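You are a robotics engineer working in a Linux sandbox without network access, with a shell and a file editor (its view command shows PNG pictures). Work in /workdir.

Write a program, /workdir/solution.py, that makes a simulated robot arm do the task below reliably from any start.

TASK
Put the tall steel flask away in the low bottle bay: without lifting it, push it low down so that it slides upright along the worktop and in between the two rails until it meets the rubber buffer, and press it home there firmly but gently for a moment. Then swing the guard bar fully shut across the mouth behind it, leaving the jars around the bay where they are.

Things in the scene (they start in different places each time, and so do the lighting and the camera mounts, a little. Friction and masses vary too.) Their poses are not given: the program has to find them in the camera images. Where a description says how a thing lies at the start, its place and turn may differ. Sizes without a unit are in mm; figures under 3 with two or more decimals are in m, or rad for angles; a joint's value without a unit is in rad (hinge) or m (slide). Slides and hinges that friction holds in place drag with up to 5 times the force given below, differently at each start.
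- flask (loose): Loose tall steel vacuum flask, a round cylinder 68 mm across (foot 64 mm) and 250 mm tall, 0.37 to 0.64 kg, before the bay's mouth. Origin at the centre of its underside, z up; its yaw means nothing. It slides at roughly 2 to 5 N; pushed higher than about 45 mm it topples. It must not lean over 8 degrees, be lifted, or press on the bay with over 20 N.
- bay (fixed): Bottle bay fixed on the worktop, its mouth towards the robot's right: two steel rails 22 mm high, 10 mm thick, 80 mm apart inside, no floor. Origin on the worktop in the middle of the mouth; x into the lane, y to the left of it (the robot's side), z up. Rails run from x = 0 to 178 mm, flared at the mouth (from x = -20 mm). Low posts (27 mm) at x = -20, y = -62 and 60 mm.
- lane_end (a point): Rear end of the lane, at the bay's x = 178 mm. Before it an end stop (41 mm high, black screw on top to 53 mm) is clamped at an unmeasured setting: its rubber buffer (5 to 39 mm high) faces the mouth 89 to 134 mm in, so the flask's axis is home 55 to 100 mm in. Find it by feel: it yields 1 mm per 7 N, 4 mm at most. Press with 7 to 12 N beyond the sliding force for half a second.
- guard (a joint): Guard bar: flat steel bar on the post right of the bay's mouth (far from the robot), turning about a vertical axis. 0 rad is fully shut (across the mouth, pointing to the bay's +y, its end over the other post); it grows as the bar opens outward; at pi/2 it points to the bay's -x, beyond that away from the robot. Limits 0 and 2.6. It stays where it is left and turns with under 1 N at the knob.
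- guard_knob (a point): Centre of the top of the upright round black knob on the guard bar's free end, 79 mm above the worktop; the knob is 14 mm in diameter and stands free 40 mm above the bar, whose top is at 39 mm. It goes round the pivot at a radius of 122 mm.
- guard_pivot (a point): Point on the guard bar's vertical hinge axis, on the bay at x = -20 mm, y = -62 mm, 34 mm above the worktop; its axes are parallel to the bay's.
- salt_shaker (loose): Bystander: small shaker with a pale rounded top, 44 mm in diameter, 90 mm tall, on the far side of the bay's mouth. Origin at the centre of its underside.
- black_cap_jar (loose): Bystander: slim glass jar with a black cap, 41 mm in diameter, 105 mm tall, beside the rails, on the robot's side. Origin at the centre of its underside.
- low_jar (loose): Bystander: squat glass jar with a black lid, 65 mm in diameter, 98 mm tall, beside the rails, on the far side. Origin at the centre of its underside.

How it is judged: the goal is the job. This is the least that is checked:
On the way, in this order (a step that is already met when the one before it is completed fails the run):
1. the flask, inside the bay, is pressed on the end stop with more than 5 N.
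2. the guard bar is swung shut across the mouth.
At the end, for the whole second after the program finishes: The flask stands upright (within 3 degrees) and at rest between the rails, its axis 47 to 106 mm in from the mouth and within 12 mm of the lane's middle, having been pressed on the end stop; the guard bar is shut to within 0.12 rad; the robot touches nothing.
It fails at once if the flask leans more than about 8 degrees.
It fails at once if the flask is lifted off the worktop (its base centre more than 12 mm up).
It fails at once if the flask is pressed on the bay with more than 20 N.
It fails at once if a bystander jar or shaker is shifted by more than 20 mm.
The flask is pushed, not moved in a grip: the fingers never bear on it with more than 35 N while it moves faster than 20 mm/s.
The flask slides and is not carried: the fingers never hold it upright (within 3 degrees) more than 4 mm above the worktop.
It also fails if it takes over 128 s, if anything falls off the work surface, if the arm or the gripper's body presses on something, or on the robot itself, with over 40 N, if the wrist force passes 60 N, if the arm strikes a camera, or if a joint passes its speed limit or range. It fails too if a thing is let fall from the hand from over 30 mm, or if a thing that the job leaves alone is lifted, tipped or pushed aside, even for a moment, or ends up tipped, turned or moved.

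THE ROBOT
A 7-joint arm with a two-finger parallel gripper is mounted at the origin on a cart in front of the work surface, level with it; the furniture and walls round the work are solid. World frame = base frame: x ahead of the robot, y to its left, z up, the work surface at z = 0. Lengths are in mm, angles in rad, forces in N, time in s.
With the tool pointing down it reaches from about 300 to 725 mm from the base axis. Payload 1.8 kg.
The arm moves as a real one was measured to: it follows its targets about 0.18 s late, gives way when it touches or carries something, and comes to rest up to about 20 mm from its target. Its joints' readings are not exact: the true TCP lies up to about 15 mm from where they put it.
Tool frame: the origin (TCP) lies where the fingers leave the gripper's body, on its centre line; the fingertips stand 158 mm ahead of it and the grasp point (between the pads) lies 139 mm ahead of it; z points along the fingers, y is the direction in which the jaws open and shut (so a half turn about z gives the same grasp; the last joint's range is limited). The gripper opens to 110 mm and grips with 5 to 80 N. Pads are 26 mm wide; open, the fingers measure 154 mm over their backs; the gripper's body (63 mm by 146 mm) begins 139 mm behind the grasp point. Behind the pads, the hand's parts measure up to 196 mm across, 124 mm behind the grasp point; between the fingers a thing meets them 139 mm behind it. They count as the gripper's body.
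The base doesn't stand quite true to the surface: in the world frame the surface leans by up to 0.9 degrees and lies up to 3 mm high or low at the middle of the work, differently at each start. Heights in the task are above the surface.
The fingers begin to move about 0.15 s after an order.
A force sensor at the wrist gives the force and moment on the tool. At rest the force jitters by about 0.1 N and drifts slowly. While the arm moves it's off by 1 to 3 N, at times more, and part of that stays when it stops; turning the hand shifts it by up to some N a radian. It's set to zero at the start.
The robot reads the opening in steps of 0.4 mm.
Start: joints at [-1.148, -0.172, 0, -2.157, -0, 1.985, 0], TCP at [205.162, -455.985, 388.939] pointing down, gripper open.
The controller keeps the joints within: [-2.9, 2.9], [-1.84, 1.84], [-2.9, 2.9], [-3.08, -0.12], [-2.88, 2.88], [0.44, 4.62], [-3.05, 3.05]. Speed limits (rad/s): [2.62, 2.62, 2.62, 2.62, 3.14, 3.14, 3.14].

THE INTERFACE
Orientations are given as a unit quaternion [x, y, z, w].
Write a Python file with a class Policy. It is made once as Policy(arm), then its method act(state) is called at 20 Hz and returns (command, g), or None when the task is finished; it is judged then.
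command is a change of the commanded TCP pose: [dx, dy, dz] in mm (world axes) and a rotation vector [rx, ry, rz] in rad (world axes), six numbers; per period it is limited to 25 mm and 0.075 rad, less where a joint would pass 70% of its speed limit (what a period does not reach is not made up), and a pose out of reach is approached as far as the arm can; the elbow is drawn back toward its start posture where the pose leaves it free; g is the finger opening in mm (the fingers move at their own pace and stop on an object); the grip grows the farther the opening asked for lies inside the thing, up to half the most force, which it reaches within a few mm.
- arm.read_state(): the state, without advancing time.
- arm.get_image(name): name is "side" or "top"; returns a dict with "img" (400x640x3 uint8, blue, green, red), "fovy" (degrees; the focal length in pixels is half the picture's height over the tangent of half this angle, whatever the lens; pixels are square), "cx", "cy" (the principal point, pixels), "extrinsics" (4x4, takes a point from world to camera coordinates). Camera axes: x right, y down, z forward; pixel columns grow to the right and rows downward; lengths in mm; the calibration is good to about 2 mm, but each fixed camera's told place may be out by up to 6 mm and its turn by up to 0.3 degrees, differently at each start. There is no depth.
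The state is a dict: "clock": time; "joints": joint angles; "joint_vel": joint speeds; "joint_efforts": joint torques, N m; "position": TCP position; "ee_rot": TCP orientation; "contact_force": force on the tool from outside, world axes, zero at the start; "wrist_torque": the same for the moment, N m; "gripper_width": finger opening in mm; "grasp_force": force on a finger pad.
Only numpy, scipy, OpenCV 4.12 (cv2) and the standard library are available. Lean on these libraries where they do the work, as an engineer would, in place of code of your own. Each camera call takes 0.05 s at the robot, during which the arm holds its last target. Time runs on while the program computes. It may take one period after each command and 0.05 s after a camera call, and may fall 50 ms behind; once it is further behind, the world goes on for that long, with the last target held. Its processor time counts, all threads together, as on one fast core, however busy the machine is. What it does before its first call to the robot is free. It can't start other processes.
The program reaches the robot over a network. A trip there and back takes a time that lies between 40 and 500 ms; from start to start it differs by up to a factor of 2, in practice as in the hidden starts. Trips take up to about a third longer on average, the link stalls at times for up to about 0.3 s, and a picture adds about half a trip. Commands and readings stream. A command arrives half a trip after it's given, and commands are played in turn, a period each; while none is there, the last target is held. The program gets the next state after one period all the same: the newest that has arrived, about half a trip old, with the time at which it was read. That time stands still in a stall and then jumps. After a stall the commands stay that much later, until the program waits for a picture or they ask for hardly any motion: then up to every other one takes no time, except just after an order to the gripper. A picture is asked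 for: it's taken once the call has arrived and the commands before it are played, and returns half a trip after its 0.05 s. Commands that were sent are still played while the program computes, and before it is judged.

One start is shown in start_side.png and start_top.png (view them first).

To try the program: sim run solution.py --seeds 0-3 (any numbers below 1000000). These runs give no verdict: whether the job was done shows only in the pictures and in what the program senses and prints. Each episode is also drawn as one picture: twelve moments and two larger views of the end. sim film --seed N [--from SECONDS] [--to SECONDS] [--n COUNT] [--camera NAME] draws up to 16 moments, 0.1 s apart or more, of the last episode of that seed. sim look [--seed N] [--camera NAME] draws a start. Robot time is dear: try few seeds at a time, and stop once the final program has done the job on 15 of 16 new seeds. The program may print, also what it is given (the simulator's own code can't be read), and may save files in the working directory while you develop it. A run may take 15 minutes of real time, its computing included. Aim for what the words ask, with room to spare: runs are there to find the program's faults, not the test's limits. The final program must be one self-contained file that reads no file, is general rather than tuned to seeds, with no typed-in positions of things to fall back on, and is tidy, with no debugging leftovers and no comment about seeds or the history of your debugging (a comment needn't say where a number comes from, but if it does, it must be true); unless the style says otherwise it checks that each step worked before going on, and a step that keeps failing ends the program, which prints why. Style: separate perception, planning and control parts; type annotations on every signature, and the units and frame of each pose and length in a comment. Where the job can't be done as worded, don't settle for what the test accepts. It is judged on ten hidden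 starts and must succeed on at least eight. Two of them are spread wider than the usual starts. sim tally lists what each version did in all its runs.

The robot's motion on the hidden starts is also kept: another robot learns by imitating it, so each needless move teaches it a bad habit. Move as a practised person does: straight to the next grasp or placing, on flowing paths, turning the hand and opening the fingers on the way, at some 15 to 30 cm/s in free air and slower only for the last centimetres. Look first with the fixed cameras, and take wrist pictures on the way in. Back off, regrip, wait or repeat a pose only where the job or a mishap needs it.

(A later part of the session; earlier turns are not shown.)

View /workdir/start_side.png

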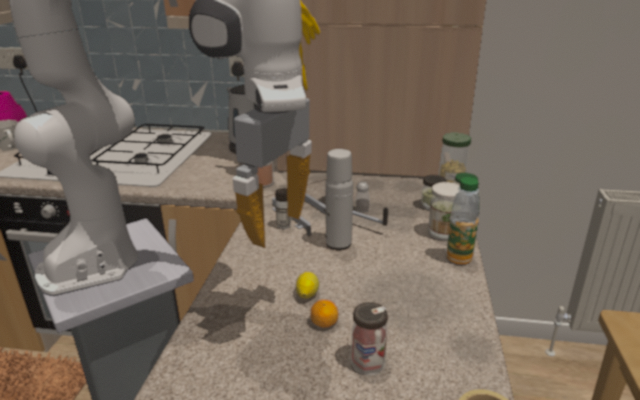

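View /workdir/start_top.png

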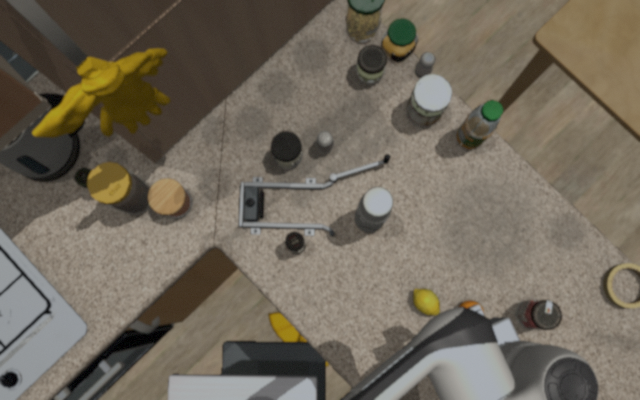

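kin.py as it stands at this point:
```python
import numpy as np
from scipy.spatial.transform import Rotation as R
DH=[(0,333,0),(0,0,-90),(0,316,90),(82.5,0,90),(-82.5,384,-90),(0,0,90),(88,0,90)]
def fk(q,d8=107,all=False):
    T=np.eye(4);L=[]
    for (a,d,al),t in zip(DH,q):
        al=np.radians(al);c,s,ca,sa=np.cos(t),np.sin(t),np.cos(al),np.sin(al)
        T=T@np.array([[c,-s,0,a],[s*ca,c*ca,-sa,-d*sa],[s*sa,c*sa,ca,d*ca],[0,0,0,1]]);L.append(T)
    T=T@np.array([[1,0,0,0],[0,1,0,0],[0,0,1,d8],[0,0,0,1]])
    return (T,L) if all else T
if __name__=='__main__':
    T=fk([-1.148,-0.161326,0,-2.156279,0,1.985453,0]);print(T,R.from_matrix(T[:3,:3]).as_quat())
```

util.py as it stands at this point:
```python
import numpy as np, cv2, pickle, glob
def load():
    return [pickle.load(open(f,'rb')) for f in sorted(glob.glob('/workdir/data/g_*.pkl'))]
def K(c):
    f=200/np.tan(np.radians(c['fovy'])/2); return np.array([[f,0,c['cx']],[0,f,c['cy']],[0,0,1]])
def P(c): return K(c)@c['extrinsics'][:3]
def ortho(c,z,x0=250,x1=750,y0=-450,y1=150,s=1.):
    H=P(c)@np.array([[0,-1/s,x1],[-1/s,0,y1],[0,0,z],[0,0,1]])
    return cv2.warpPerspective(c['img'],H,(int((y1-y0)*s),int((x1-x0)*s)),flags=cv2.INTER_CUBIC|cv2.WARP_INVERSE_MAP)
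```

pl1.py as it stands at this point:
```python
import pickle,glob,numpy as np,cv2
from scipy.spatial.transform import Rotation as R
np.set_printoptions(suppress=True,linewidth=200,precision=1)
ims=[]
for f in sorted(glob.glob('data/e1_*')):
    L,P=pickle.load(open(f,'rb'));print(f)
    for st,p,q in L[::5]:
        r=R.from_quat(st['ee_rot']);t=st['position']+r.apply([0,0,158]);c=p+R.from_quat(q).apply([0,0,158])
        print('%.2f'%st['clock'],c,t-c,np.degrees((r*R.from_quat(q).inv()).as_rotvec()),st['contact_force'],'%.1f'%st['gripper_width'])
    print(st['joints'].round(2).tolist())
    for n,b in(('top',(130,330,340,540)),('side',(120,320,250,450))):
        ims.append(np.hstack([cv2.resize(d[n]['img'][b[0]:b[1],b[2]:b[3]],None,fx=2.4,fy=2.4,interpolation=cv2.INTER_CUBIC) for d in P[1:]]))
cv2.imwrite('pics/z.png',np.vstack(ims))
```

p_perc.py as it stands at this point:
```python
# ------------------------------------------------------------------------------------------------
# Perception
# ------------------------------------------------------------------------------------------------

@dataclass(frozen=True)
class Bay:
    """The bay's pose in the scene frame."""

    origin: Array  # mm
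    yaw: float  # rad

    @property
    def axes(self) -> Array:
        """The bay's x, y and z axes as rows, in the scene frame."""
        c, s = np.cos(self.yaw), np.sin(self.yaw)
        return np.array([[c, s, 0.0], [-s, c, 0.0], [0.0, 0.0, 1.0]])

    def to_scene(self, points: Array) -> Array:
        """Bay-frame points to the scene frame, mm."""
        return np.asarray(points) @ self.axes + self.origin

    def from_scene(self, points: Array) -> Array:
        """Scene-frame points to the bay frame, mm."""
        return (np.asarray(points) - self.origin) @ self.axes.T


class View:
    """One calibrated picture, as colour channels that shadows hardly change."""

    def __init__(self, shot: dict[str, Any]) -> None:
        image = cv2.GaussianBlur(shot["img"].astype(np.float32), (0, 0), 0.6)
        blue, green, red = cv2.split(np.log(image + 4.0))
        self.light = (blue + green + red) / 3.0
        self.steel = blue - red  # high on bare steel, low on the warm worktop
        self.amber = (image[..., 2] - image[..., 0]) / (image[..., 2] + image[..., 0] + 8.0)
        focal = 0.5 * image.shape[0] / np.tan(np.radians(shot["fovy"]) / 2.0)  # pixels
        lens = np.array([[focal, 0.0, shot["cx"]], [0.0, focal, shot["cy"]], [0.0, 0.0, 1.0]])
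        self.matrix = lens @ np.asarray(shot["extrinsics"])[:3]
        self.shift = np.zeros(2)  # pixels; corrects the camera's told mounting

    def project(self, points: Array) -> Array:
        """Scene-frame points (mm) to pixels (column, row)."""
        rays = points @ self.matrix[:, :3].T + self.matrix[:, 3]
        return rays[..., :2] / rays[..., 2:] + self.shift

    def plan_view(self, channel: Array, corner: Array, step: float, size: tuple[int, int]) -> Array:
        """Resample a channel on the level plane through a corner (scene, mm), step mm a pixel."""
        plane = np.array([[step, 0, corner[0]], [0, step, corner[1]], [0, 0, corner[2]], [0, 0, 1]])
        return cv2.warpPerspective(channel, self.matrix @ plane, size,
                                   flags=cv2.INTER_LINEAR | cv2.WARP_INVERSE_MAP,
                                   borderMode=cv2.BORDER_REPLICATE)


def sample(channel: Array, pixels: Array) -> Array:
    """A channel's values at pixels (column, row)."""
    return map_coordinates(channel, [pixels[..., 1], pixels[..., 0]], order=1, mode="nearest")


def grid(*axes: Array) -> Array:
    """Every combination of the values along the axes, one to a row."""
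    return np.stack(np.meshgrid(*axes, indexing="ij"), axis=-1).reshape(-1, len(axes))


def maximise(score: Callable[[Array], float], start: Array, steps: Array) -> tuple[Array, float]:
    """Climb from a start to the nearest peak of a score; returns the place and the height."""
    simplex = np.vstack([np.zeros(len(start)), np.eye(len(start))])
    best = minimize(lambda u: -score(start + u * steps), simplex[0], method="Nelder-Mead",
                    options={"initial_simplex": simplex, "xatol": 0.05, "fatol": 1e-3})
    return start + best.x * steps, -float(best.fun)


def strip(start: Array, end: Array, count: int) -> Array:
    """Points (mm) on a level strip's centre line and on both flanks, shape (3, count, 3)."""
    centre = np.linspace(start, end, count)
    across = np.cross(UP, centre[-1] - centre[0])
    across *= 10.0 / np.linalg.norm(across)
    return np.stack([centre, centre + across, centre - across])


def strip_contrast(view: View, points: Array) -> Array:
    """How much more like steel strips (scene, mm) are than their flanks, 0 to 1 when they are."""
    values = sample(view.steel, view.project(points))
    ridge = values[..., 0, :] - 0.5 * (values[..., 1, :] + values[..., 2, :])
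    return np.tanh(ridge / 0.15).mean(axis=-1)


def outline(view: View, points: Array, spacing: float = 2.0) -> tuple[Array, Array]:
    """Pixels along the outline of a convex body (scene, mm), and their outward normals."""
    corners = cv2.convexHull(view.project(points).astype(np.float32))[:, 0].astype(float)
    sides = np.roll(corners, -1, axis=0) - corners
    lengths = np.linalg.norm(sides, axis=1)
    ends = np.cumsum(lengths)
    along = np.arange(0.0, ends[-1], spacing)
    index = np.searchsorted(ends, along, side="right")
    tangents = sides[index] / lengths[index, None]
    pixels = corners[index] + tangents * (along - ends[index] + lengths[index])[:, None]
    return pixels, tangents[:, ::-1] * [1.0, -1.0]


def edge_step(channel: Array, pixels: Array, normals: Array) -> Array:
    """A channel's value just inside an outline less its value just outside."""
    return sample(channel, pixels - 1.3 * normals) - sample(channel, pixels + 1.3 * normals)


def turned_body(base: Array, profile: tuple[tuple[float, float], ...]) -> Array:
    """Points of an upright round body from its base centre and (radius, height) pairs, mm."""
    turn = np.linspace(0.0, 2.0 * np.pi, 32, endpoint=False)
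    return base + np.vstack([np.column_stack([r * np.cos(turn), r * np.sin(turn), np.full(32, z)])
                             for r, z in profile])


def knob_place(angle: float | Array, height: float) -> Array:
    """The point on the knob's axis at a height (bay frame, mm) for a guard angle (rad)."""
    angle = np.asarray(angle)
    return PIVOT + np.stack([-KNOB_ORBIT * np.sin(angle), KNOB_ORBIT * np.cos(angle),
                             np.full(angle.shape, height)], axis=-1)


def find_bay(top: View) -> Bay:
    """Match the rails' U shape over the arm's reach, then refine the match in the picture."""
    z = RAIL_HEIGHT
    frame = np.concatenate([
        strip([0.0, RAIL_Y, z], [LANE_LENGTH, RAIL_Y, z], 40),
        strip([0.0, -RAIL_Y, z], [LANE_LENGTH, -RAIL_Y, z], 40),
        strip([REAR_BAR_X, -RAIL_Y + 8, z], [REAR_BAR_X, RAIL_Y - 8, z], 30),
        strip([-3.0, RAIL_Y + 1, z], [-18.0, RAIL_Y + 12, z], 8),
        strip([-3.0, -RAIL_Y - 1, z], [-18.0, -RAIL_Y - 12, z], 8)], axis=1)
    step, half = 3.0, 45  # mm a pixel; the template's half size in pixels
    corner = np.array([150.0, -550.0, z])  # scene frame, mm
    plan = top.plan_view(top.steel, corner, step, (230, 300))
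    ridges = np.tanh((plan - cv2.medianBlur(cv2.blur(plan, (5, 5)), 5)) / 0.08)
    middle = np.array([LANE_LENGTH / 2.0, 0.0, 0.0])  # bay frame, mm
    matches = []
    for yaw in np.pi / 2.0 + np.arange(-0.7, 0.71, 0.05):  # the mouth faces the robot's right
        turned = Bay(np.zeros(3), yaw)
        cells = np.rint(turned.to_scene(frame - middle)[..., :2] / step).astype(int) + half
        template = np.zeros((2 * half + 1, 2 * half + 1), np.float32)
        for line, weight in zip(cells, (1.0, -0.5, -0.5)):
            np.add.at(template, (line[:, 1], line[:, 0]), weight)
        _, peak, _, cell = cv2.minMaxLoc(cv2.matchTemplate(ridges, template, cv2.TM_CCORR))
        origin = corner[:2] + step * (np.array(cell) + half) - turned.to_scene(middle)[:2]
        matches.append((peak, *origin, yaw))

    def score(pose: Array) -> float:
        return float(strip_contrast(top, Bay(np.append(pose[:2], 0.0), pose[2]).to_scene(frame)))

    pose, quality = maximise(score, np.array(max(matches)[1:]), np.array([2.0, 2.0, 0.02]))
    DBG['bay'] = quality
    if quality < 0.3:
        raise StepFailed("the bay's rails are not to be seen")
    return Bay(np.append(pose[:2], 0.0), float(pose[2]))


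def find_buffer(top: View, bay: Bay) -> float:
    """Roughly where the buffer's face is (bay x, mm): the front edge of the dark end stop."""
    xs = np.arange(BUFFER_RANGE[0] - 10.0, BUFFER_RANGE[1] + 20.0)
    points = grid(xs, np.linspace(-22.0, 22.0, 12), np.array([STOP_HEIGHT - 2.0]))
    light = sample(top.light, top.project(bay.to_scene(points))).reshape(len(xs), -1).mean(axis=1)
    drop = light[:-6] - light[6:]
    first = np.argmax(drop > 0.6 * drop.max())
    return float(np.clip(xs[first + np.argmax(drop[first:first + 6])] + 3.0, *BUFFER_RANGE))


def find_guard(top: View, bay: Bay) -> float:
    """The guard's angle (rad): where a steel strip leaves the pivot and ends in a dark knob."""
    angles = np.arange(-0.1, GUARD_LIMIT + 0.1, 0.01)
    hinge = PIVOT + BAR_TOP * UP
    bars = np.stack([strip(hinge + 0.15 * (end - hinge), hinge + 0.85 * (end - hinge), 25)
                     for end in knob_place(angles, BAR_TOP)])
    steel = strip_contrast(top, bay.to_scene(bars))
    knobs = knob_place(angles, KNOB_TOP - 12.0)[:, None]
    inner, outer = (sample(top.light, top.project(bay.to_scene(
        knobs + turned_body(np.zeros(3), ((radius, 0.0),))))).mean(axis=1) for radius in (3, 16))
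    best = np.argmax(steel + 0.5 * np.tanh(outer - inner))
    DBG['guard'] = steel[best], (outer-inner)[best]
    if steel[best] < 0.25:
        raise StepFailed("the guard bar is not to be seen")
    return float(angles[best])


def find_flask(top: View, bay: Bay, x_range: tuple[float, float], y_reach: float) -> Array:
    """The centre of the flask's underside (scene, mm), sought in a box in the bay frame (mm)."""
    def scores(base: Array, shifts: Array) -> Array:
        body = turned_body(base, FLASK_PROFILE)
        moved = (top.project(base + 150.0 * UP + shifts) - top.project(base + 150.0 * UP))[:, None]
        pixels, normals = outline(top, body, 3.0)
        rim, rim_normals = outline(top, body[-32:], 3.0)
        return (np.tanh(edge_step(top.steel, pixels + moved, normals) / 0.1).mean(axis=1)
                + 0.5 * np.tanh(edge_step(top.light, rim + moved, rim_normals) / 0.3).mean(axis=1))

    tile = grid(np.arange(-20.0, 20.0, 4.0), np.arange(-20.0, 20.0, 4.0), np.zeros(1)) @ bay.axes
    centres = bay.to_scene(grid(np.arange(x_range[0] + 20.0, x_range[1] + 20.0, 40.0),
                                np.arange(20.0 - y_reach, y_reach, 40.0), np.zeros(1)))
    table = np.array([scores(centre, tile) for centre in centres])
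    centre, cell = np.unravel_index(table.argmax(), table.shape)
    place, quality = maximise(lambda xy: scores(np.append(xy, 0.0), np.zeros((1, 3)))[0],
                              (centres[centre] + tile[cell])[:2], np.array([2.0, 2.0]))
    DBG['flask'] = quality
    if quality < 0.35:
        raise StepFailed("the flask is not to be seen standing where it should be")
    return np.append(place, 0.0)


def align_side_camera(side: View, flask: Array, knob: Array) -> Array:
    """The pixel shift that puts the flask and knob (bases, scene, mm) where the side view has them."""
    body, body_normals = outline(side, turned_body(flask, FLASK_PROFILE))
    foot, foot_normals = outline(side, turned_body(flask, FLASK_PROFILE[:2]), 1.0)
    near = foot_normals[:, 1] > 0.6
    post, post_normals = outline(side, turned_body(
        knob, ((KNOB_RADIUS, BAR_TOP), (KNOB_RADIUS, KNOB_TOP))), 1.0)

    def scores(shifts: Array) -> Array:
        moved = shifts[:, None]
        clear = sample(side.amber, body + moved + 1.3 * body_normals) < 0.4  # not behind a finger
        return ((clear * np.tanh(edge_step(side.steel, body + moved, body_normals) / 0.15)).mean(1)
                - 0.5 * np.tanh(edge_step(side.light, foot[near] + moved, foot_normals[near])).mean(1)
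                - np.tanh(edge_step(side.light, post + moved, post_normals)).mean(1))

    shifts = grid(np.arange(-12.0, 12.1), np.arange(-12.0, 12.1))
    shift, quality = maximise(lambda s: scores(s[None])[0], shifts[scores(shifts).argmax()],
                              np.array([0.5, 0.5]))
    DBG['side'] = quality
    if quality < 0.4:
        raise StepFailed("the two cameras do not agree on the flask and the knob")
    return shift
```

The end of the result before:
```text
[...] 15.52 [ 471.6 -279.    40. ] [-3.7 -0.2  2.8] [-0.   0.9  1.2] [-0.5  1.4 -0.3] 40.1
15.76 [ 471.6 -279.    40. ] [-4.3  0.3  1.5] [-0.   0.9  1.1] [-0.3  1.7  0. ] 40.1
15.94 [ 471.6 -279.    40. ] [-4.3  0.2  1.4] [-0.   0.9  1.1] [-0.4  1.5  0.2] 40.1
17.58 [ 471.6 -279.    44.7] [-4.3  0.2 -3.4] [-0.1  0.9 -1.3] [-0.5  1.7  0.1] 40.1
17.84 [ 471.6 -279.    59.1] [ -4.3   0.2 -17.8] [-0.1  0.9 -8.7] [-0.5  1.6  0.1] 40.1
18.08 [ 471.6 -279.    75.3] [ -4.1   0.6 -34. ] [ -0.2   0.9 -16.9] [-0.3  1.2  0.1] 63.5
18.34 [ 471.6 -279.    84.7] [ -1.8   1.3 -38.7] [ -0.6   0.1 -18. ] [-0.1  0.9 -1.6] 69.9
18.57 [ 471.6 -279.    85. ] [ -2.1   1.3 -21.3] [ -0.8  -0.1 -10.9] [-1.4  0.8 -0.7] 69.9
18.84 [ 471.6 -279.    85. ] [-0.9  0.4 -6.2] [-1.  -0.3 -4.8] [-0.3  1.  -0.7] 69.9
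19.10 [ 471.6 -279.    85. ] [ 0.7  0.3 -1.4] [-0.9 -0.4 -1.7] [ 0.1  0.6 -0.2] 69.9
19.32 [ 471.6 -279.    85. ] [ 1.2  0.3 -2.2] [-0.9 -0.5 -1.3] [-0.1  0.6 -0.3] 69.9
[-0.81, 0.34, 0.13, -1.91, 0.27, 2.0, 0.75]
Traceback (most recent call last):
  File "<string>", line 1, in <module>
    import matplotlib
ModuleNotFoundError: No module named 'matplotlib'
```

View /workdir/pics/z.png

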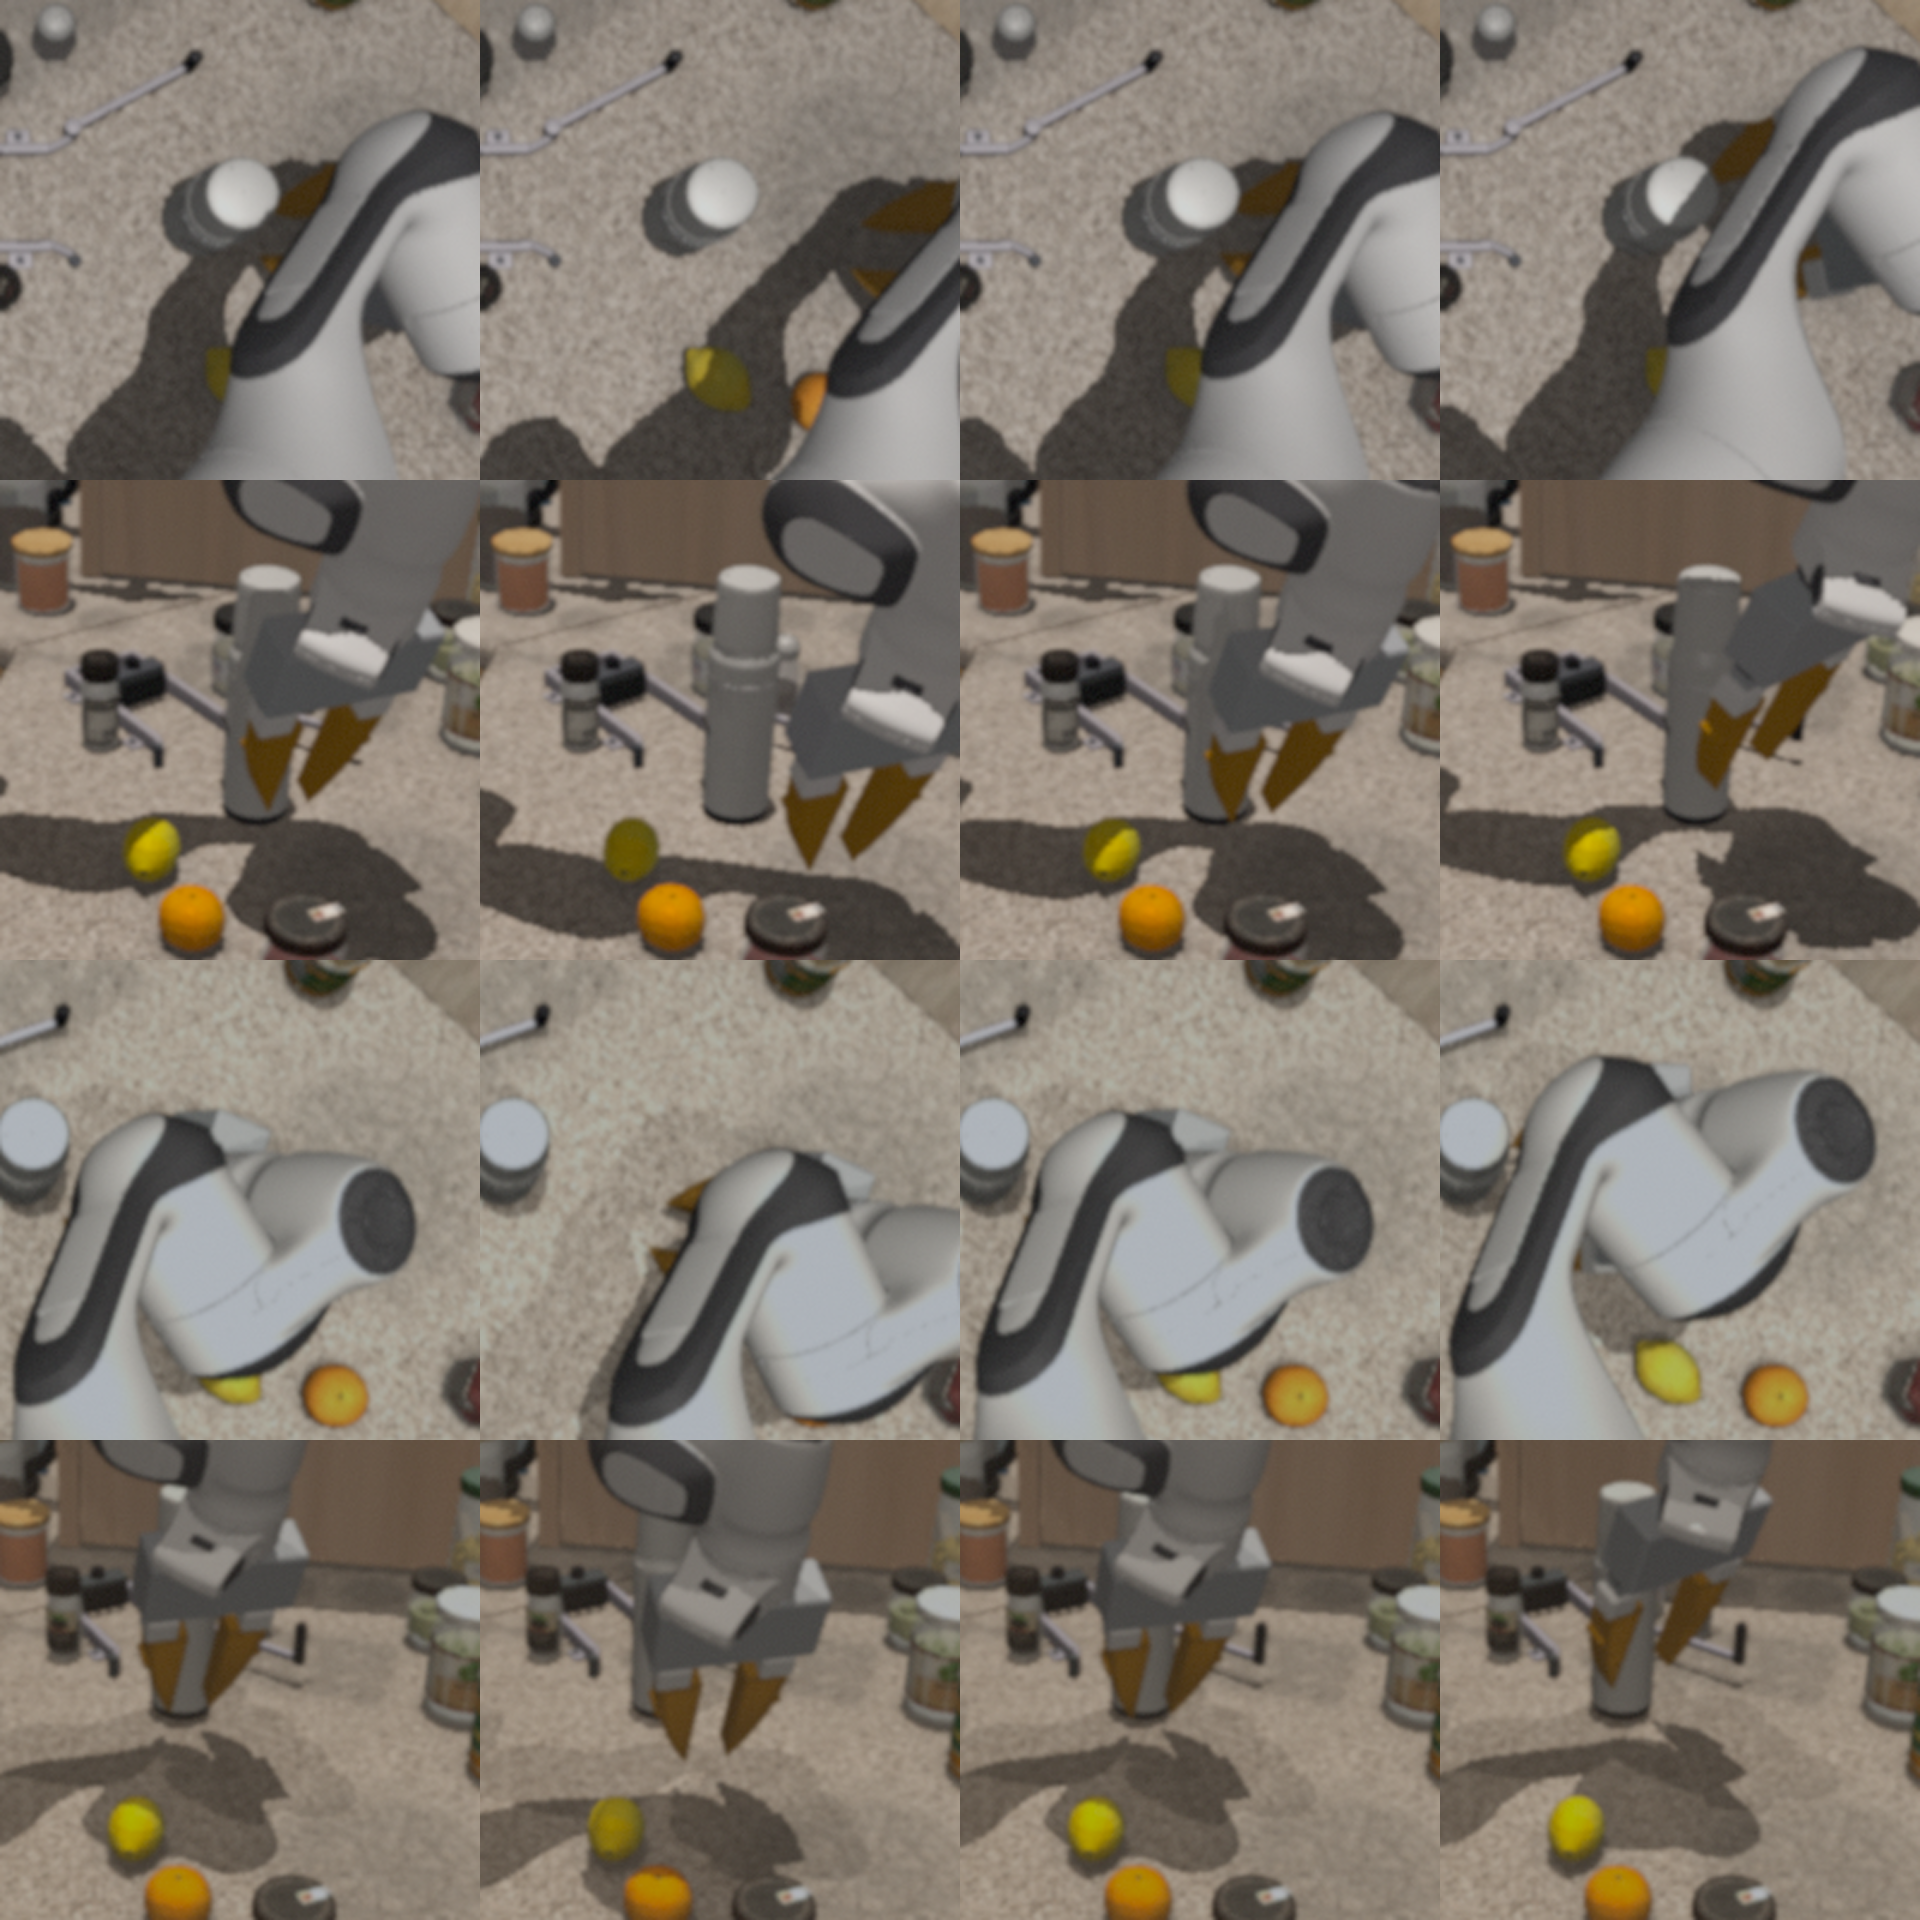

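```bash
cd /workdir; cat > occ.py <<'E'
from kin import *
import pickle,glob
np.set_printoptions(suppress=True,linewidth=200,precision=2)
q0=np.array([-1.148,-0.172,0,-2.157,0,1.985,0]);UP=np.array([0,0,1.])
def att(head,tilt):
    f=np.array([np.cos(head),np.sin(head),0]);z=f*np.sin(tilt)-UP*np.cos(tilt);y=np.cross(UP,f)
    return np.column_stack([np.cross(y,z),y,z])
def ik(p,Rm):
    q=q0.copy()
    for i in range(300):
        T,L=fk(q,348.5,True);e=np.r_[(p-T[:3,3])/1000,R.from_matrix(Rm@T[:3,:3].T).as_rotvec()]
        J=np.array([np.r_[np.cross(l[:3,2],T[:3,3]-l[:3,3])/1000,l[:3,2]] for l in L]).T
        Ji=J.T@np.linalg.inv(J@J.T+1e-4*np.eye(6));q=q+.2*Ji@e+.05*(np.eye(7)-Ji@J)@(q0-q)
    return q,np.linalg.norm(e[:3])*1000
def clear(q,cam):
    T,L=fk(q,348.5,True);t=T[:3,3];d=cam-t;d/=np.linalg.norm(d)
    P=np.linspace(L[4][:3,3]-200*L[4][:3,2],L[4][:3,3],20)+ 75*L[4][:3,1]-t
    return np.linalg.norm(np.cross(P,d),axis=1).min()
for f in sorted(glob.glob('data/e1_*')):
    for d in pickle.load(open(f,'rb'))[1][1:]:
        E=d['top']['extrinsics'];print(clear(d['st']['joints'],-E[:3,:3].T@E[:3,3]).round(),d['st']['joints'])
cam=np.array([335,-165,1390])
for fl,h in (((457,-370),1.33),((498,-214),1.19),((467,-220),.77),((399,-211),.9),((523,-288),1.4),((540,-400),1.6),((520,-180),1.6),((400,-170),.8)):
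  for tilt in (.38,.6,.7,.8):
    p=np.r_[np.array(fl)-70*np.array([np.cos(h),np.sin(h)]),45];q,e=ik(p,att(h,tilt));print(fl,h,tilt,q,round(e),clear(q,cam).round())
E
python3 occ.py
```

```text
41.0 [-1.    0.59  0.09 -1.58  0.24  1.91  0.76]
51.0 [-1.09  0.84  0.09 -1.15  0.2   1.74  0.75]
46.0 [-1.04  0.63  0.13 -1.55  0.21  1.92  0.77]
24.0 [-0.98  0.66  0.13 -1.37  0.12  1.73  0.53]
38.0 [-0.86  0.3   0.15 -2.07  0.37  2.19  0.97]
51.0 [-0.94  0.38  0.07 -1.93  0.35  2.12  0.89]
38.0 [-0.84  0.32  0.13 -2.07  0.38  2.2   0.97]
26.0 [-0.81  0.34  0.13 -1.91  0.27  2.    0.75]
(457, -370) 1.33 0.38 [-0.97  0.61  0.05 -1.56  0.28  1.92  0.76] 0 48.0
(457, -370) 1.33 0.6 [-1.08  0.82  0.1  -1.27  0.35  1.65  0.71] 0 98.0
(457, -370) 1.33 0.7 [-1.12  0.95  0.13 -1.09  0.38  1.52  0.71] 0 120.0
(457, -370) 1.33 0.8 [-1.16  1.1   0.17 -0.86  0.39  1.36  0.74] 1 141.0
(498, -214) 1.19 0.38 [-0.86  0.31  0.15 -2.08  0.4   2.22  0.97] 0 34.0
(498, -214) 1.19 0.6 [-0.96  0.43  0.15 -1.95  0.54  2.04  0.81] 0 95.0
(498, -214) 1.19 0.7 [-1.01  0.49  0.16 -1.89  0.58  1.95  0.75] 0 121.0
(498, -214) 1.19 0.8 [-1.06  0.57  0.17 -1.82  0.62  1.86  0.71] 0 146.0
(467, -220) 0.77 0.38 [-0.93  0.08  0.17 -2.42  0.58  2.43  1.15] 0 39.0
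(467, -220) 0.77 0.6 [-1.02  0.16  0.13 -2.38  0.81  2.29  0.86] 0 105.0
(467, -220) 0.77 0.7 [-1.06  0.21  0.12 -2.35  0.88  2.21  0.76] 0 136.0
(467, -220) 0.77 0.8 [-1.11  0.26  0.11 -2.31  0.93  2.12  0.67] 0 164.0
(399, -211) 0.9 0.38 [-1.    0.01  0.14 -2.5   0.54  2.36  0.97] 0 44.0
(399, -211) 0.9 0.6 [-1.07  0.12  0.08 -2.41  0.7   2.19  0.73] 0 110.0
(399, -211) 0.9 0.7 [-1.12  0.18  0.06 -2.37  0.75  2.1   0.65] 0 136.0
(399, -211) 0.9 0.8 [-1.16  0.25  0.06 -2.31  0.79  2.01  0.58] 0 160.0
(523, -288) 1.4 0.38 [-0.85  0.59  0.1  -1.61  0.28  1.97  0.85] 0 37.0
(523, -288) 1.4 0.6 [-0.95  0.77  0.14 -1.36  0.37  1.73  0.78] 0 91.0
(523, -288) 1.4 0.7 [-0.99  0.88  0.16 -1.22  0.4   1.61  0.77] 0 114.0
(523, -288) 1.4 0.8 [-1.03  1.    0.19 -1.06  0.42  1.49  0.77] 0 137.0
(540, -400) 1.6 0.38 [-0.88  1.21  0.15 -0.51  0.12  1.44  0.73] 8 34.0
(540, -400) 1.6 0.6 [-0.95  1.37  0.28 -0.29  0.1   1.2   0.74] 65 72.0
(540, -400) 1.6 0.7 [-1.03  1.17  0.29 -0.72  0.13  1.32  0.71] 113 90.0
(540, -400) 1.6 0.8 [-0.97  1.56  0.36 -0.03  0.1   0.95  0.77] 157 90.0
(520, -180) 1.6 0.38 [-0.76  0.48  0.17 -1.8   0.25  2.03  0.8 ] 0 18.0
(520, -180) 1.6 0.6 [-0.84  0.65  0.18 -1.58  0.35  1.8   0.72] 0 70.0
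(520, -180) 1.6 0.7 [-0.87  0.75  0.19 -1.46  0.38  1.69  0.7 ] 0 92.0
(520, -180) 1.6 0.8 [-0.9   0.85  0.2  -1.33  0.4   1.57  0.7 ] 0 114.0
(400, -170) 0.8 0.38 [-0.99 -0.12  0.21 -2.66  0.65  2.43  1.04] 0 43.0
(400, -170) 0.8 0.6 [-1.04 -0.02  0.11 -2.6   0.83  2.28  0.76] 0 107.0
(400, -170) 0.8 0.7 [-1.08  0.04  0.07 -2.57  0.88  2.19  0.66] 0 136.0
(400, -170) 0.8 0.8 [-1.13  0.11  0.05 -2.53  0.91  2.11  0.57] 0 163.0
```

```bash
cd /workdir; cat > ff.py <<'E'
DBG={}
exec(compile(open('p_head.py').read()+open('p_perc.py').read(),'x','exec'))
import util,glob,pickle
np.set_printoptions(suppress=True,linewidth=200,precision=1)
S=[(d['side'],d['st']) for d in util.load()[3:8]]
for f in sorted(glob.glob('data/e1_*')):
    P=pickle.load(open(f,'rb'))[1];S+=[(d['side'],d['st']) for d in P[1:]]
P=pickle.load(open(sorted(glob.glob('data/e1_*'))[0],'rb'))[1];S.append((P[2]['top'],P[2]['st']))
V=[View(c) for c,_ in S]
def fingers(st,p):
    zb,a0,a1,t0,t1,t2,t3,dy=p;R=Rotation.from_quat(st['ee_rot']);w=st['gripper_width']/2+dy
    out=[]
    for s in(1,-1):
        pts=[[sx*np.interp(z,[40,158],[a0,a1]),s*(w+k*t),z] for z,t in((zb,t0),(80,t1),(120,t2),(158,t3)) for sx in(1,-1) for k in(0,1)]
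        out.append(R.apply(pts)+st['position'])
    return out
def sc(v,st,p,sh):
    v.shift=sh;r=0
    for F in fingers(st,p):
        px,n=outline(v,F,1.);r+=np.maximum(edge_step(v.amber,px,n),0).mean()
    return r
p=np.array([35,15,9,38,30,18,3,0.]);sh=[np.zeros(2) for _ in S]
for it in range(4):
    for i,(v,(c,st)) in enumerate(zip(V,S)):
        if it==0:
            G=grid(np.arange(-12,13,2.),np.arange(-12,13,2.));sh[i]=G[np.argmax([sc(v,st,p,g) for g in G])]
        sh[i],_=maximise(lambda s:sc(v,st,p,s),sh[i],np.array([1,1.]))
    p,q=maximise(lambda p:10*sum(sc(v,st,p,s) for v,(c,st),s in zip(V,S,sh)),p,np.full(8,3.));print(p,q)
print(np.array(sh).T)
ims=[]
for v,(c,st),s in zip(V,S,sh):
    v.shift=s;px=np.vstack([outline(v,F)[0] for F in fingers(st,p)]);m=np.rint(px.mean(0)).astype(int)-50
    im=cv2.resize(c['img'][m[1]:m[1]+100,m[0]:m[0]+100],None,fx=4,fy=4,interpolation=cv2.INTER_CUBIC)
    for a in px: cv2.circle(im,tuple(np.rint((a-m)*4+1.5).astype(int).tolist()),1,(255,255,0),-1)
    ims.append(im)
ims=ims[2:]
cv2.imwrite('pics/z.png',np.vstack([np.hstack(ims[i:i+4]) for i in(0,4,8)]))
E
python3 ff.py
```

View /workdir/pics/z.png

```text
[65.7 11.  11.   8.2 34.7  5.2  0.5  0.6] 84.267578125
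[66.1 10.7 10.9  8.3 35.9  4.2  1.1  0.4] 86.10215759277344
[66.7 10.7 10.6  8.5 36.2  5.8  2.   0.3] 86.64673614501953
[66.9 10.6 10.6  8.7 36.4  6.2  2.2  0.2] 86.81906127929688
[[ 1.6 -0.6  0.9  1.  -1.8  0.5  0.9  0.5  0.2 -1.5 -1.1 -1.6 -1.3 -2.8]
 [-2.2 -4.1 -1.1 -5.4 -3.3 -3.1 -3.9 -3.3 -2.5 -0.7 -0.8 -0.6 -1.3 -3.7]]
```

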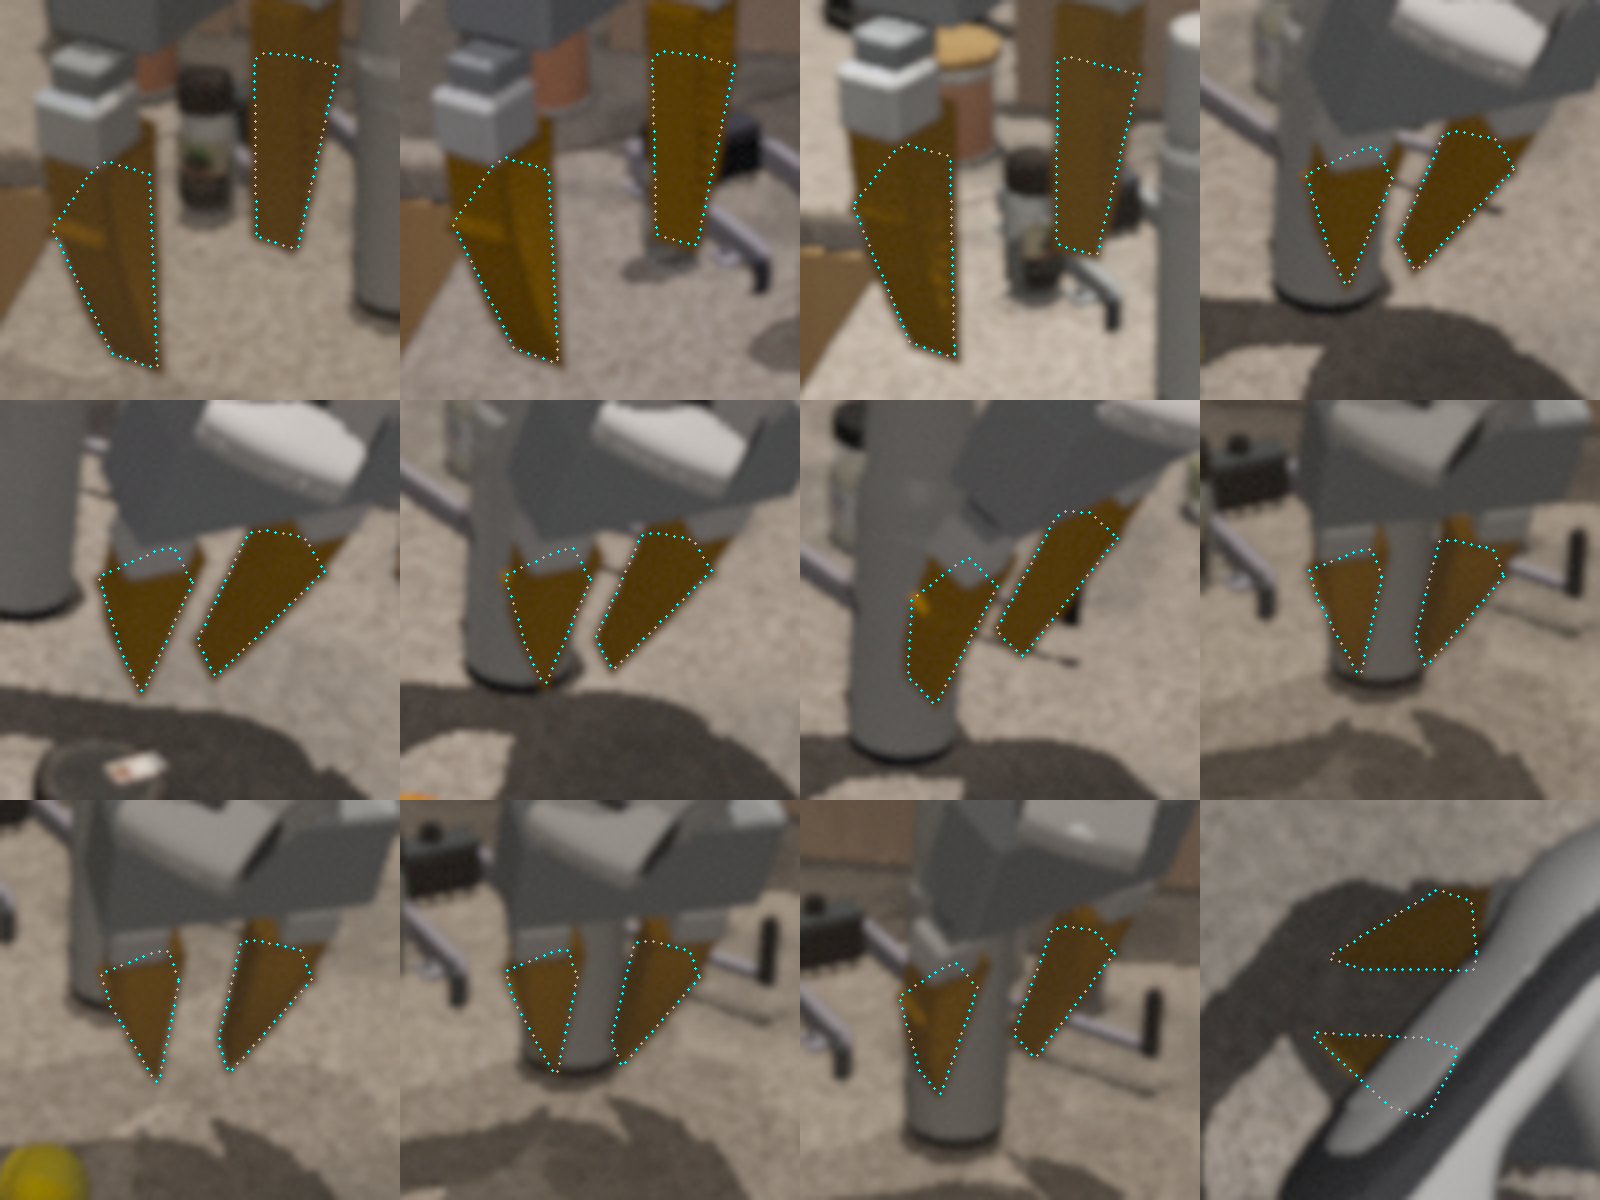

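```bash
cd /workdir; python3 - <<'E'
s=open('p_perc.py').read()
s=s.replace("""        self.amber = (image[..., 2] - image[..., 0]) / (image[..., 2] + image[..., 0] + 8.0)
""","""        self.amber = (0.8 * image[..., 2] - image[..., 0]) / 50.0  # about 1 on the fingers
""").replace("< 0.4  # not behind","< 0.6  # not behind")
open('p_perc.py','w').write(s)
s=open('ff.py').read()
s=s.replace("np.maximum(edge_step(v.amber,px,n),0).mean()","np.tanh(np.maximum(edge_step(v.amber,px,n),0))[px_ok(v,F,px)].mean()")
s=s.replace("def sc(","def px_ok(v,F,px):\n    a,b=v.project(F[4:8].mean(0)),v.project(F[-4:].mean(0));return (px-a)@(b-a)>0.15*(b-a)@(b-a)\ndef sc(")
s=s.replace("p=np.array([35,15,9,38,30,18,3,0.])","p=np.array([70,13,12,30,36,20,3,0.])").replace("zb,a0,a1,t0,t1,t2,t3,dy=p;","zb,a0,a1,t0,t1,t2,t3,dy=p;zb=70;t0=t1;")
open('ff.py','w').write(s)
E
python3 ff.py
```

View /workdir/pics/z.png

```text
[71.3 11.8 11.2 31.6 34.6 21.8  3.4 -0.4] 164.50436401367188
[72.4 11.7 11.1 32.6 34.7 21.8  3.5 -0.5] 164.76234436035156
[73.5 11.7 11.1 32.2 34.7 21.8  3.4 -0.4] 164.76792907714844
[73.6 11.7 11.1 32.3 34.7 21.8  3.4 -0.5] 164.7689208984375
[[ 1.7 -0.4  0.8  1.1 -1.7  0.5  0.8  0.5  0.3 -1.7 -1.1 -1.7 -1.4 -2.6]
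 [-1.8 -3.8 -1.1 -5.1 -2.9 -3.  -3.8 -3.  -2.5 -1.  -1.3 -0.9 -1.4 -3.6]]
```

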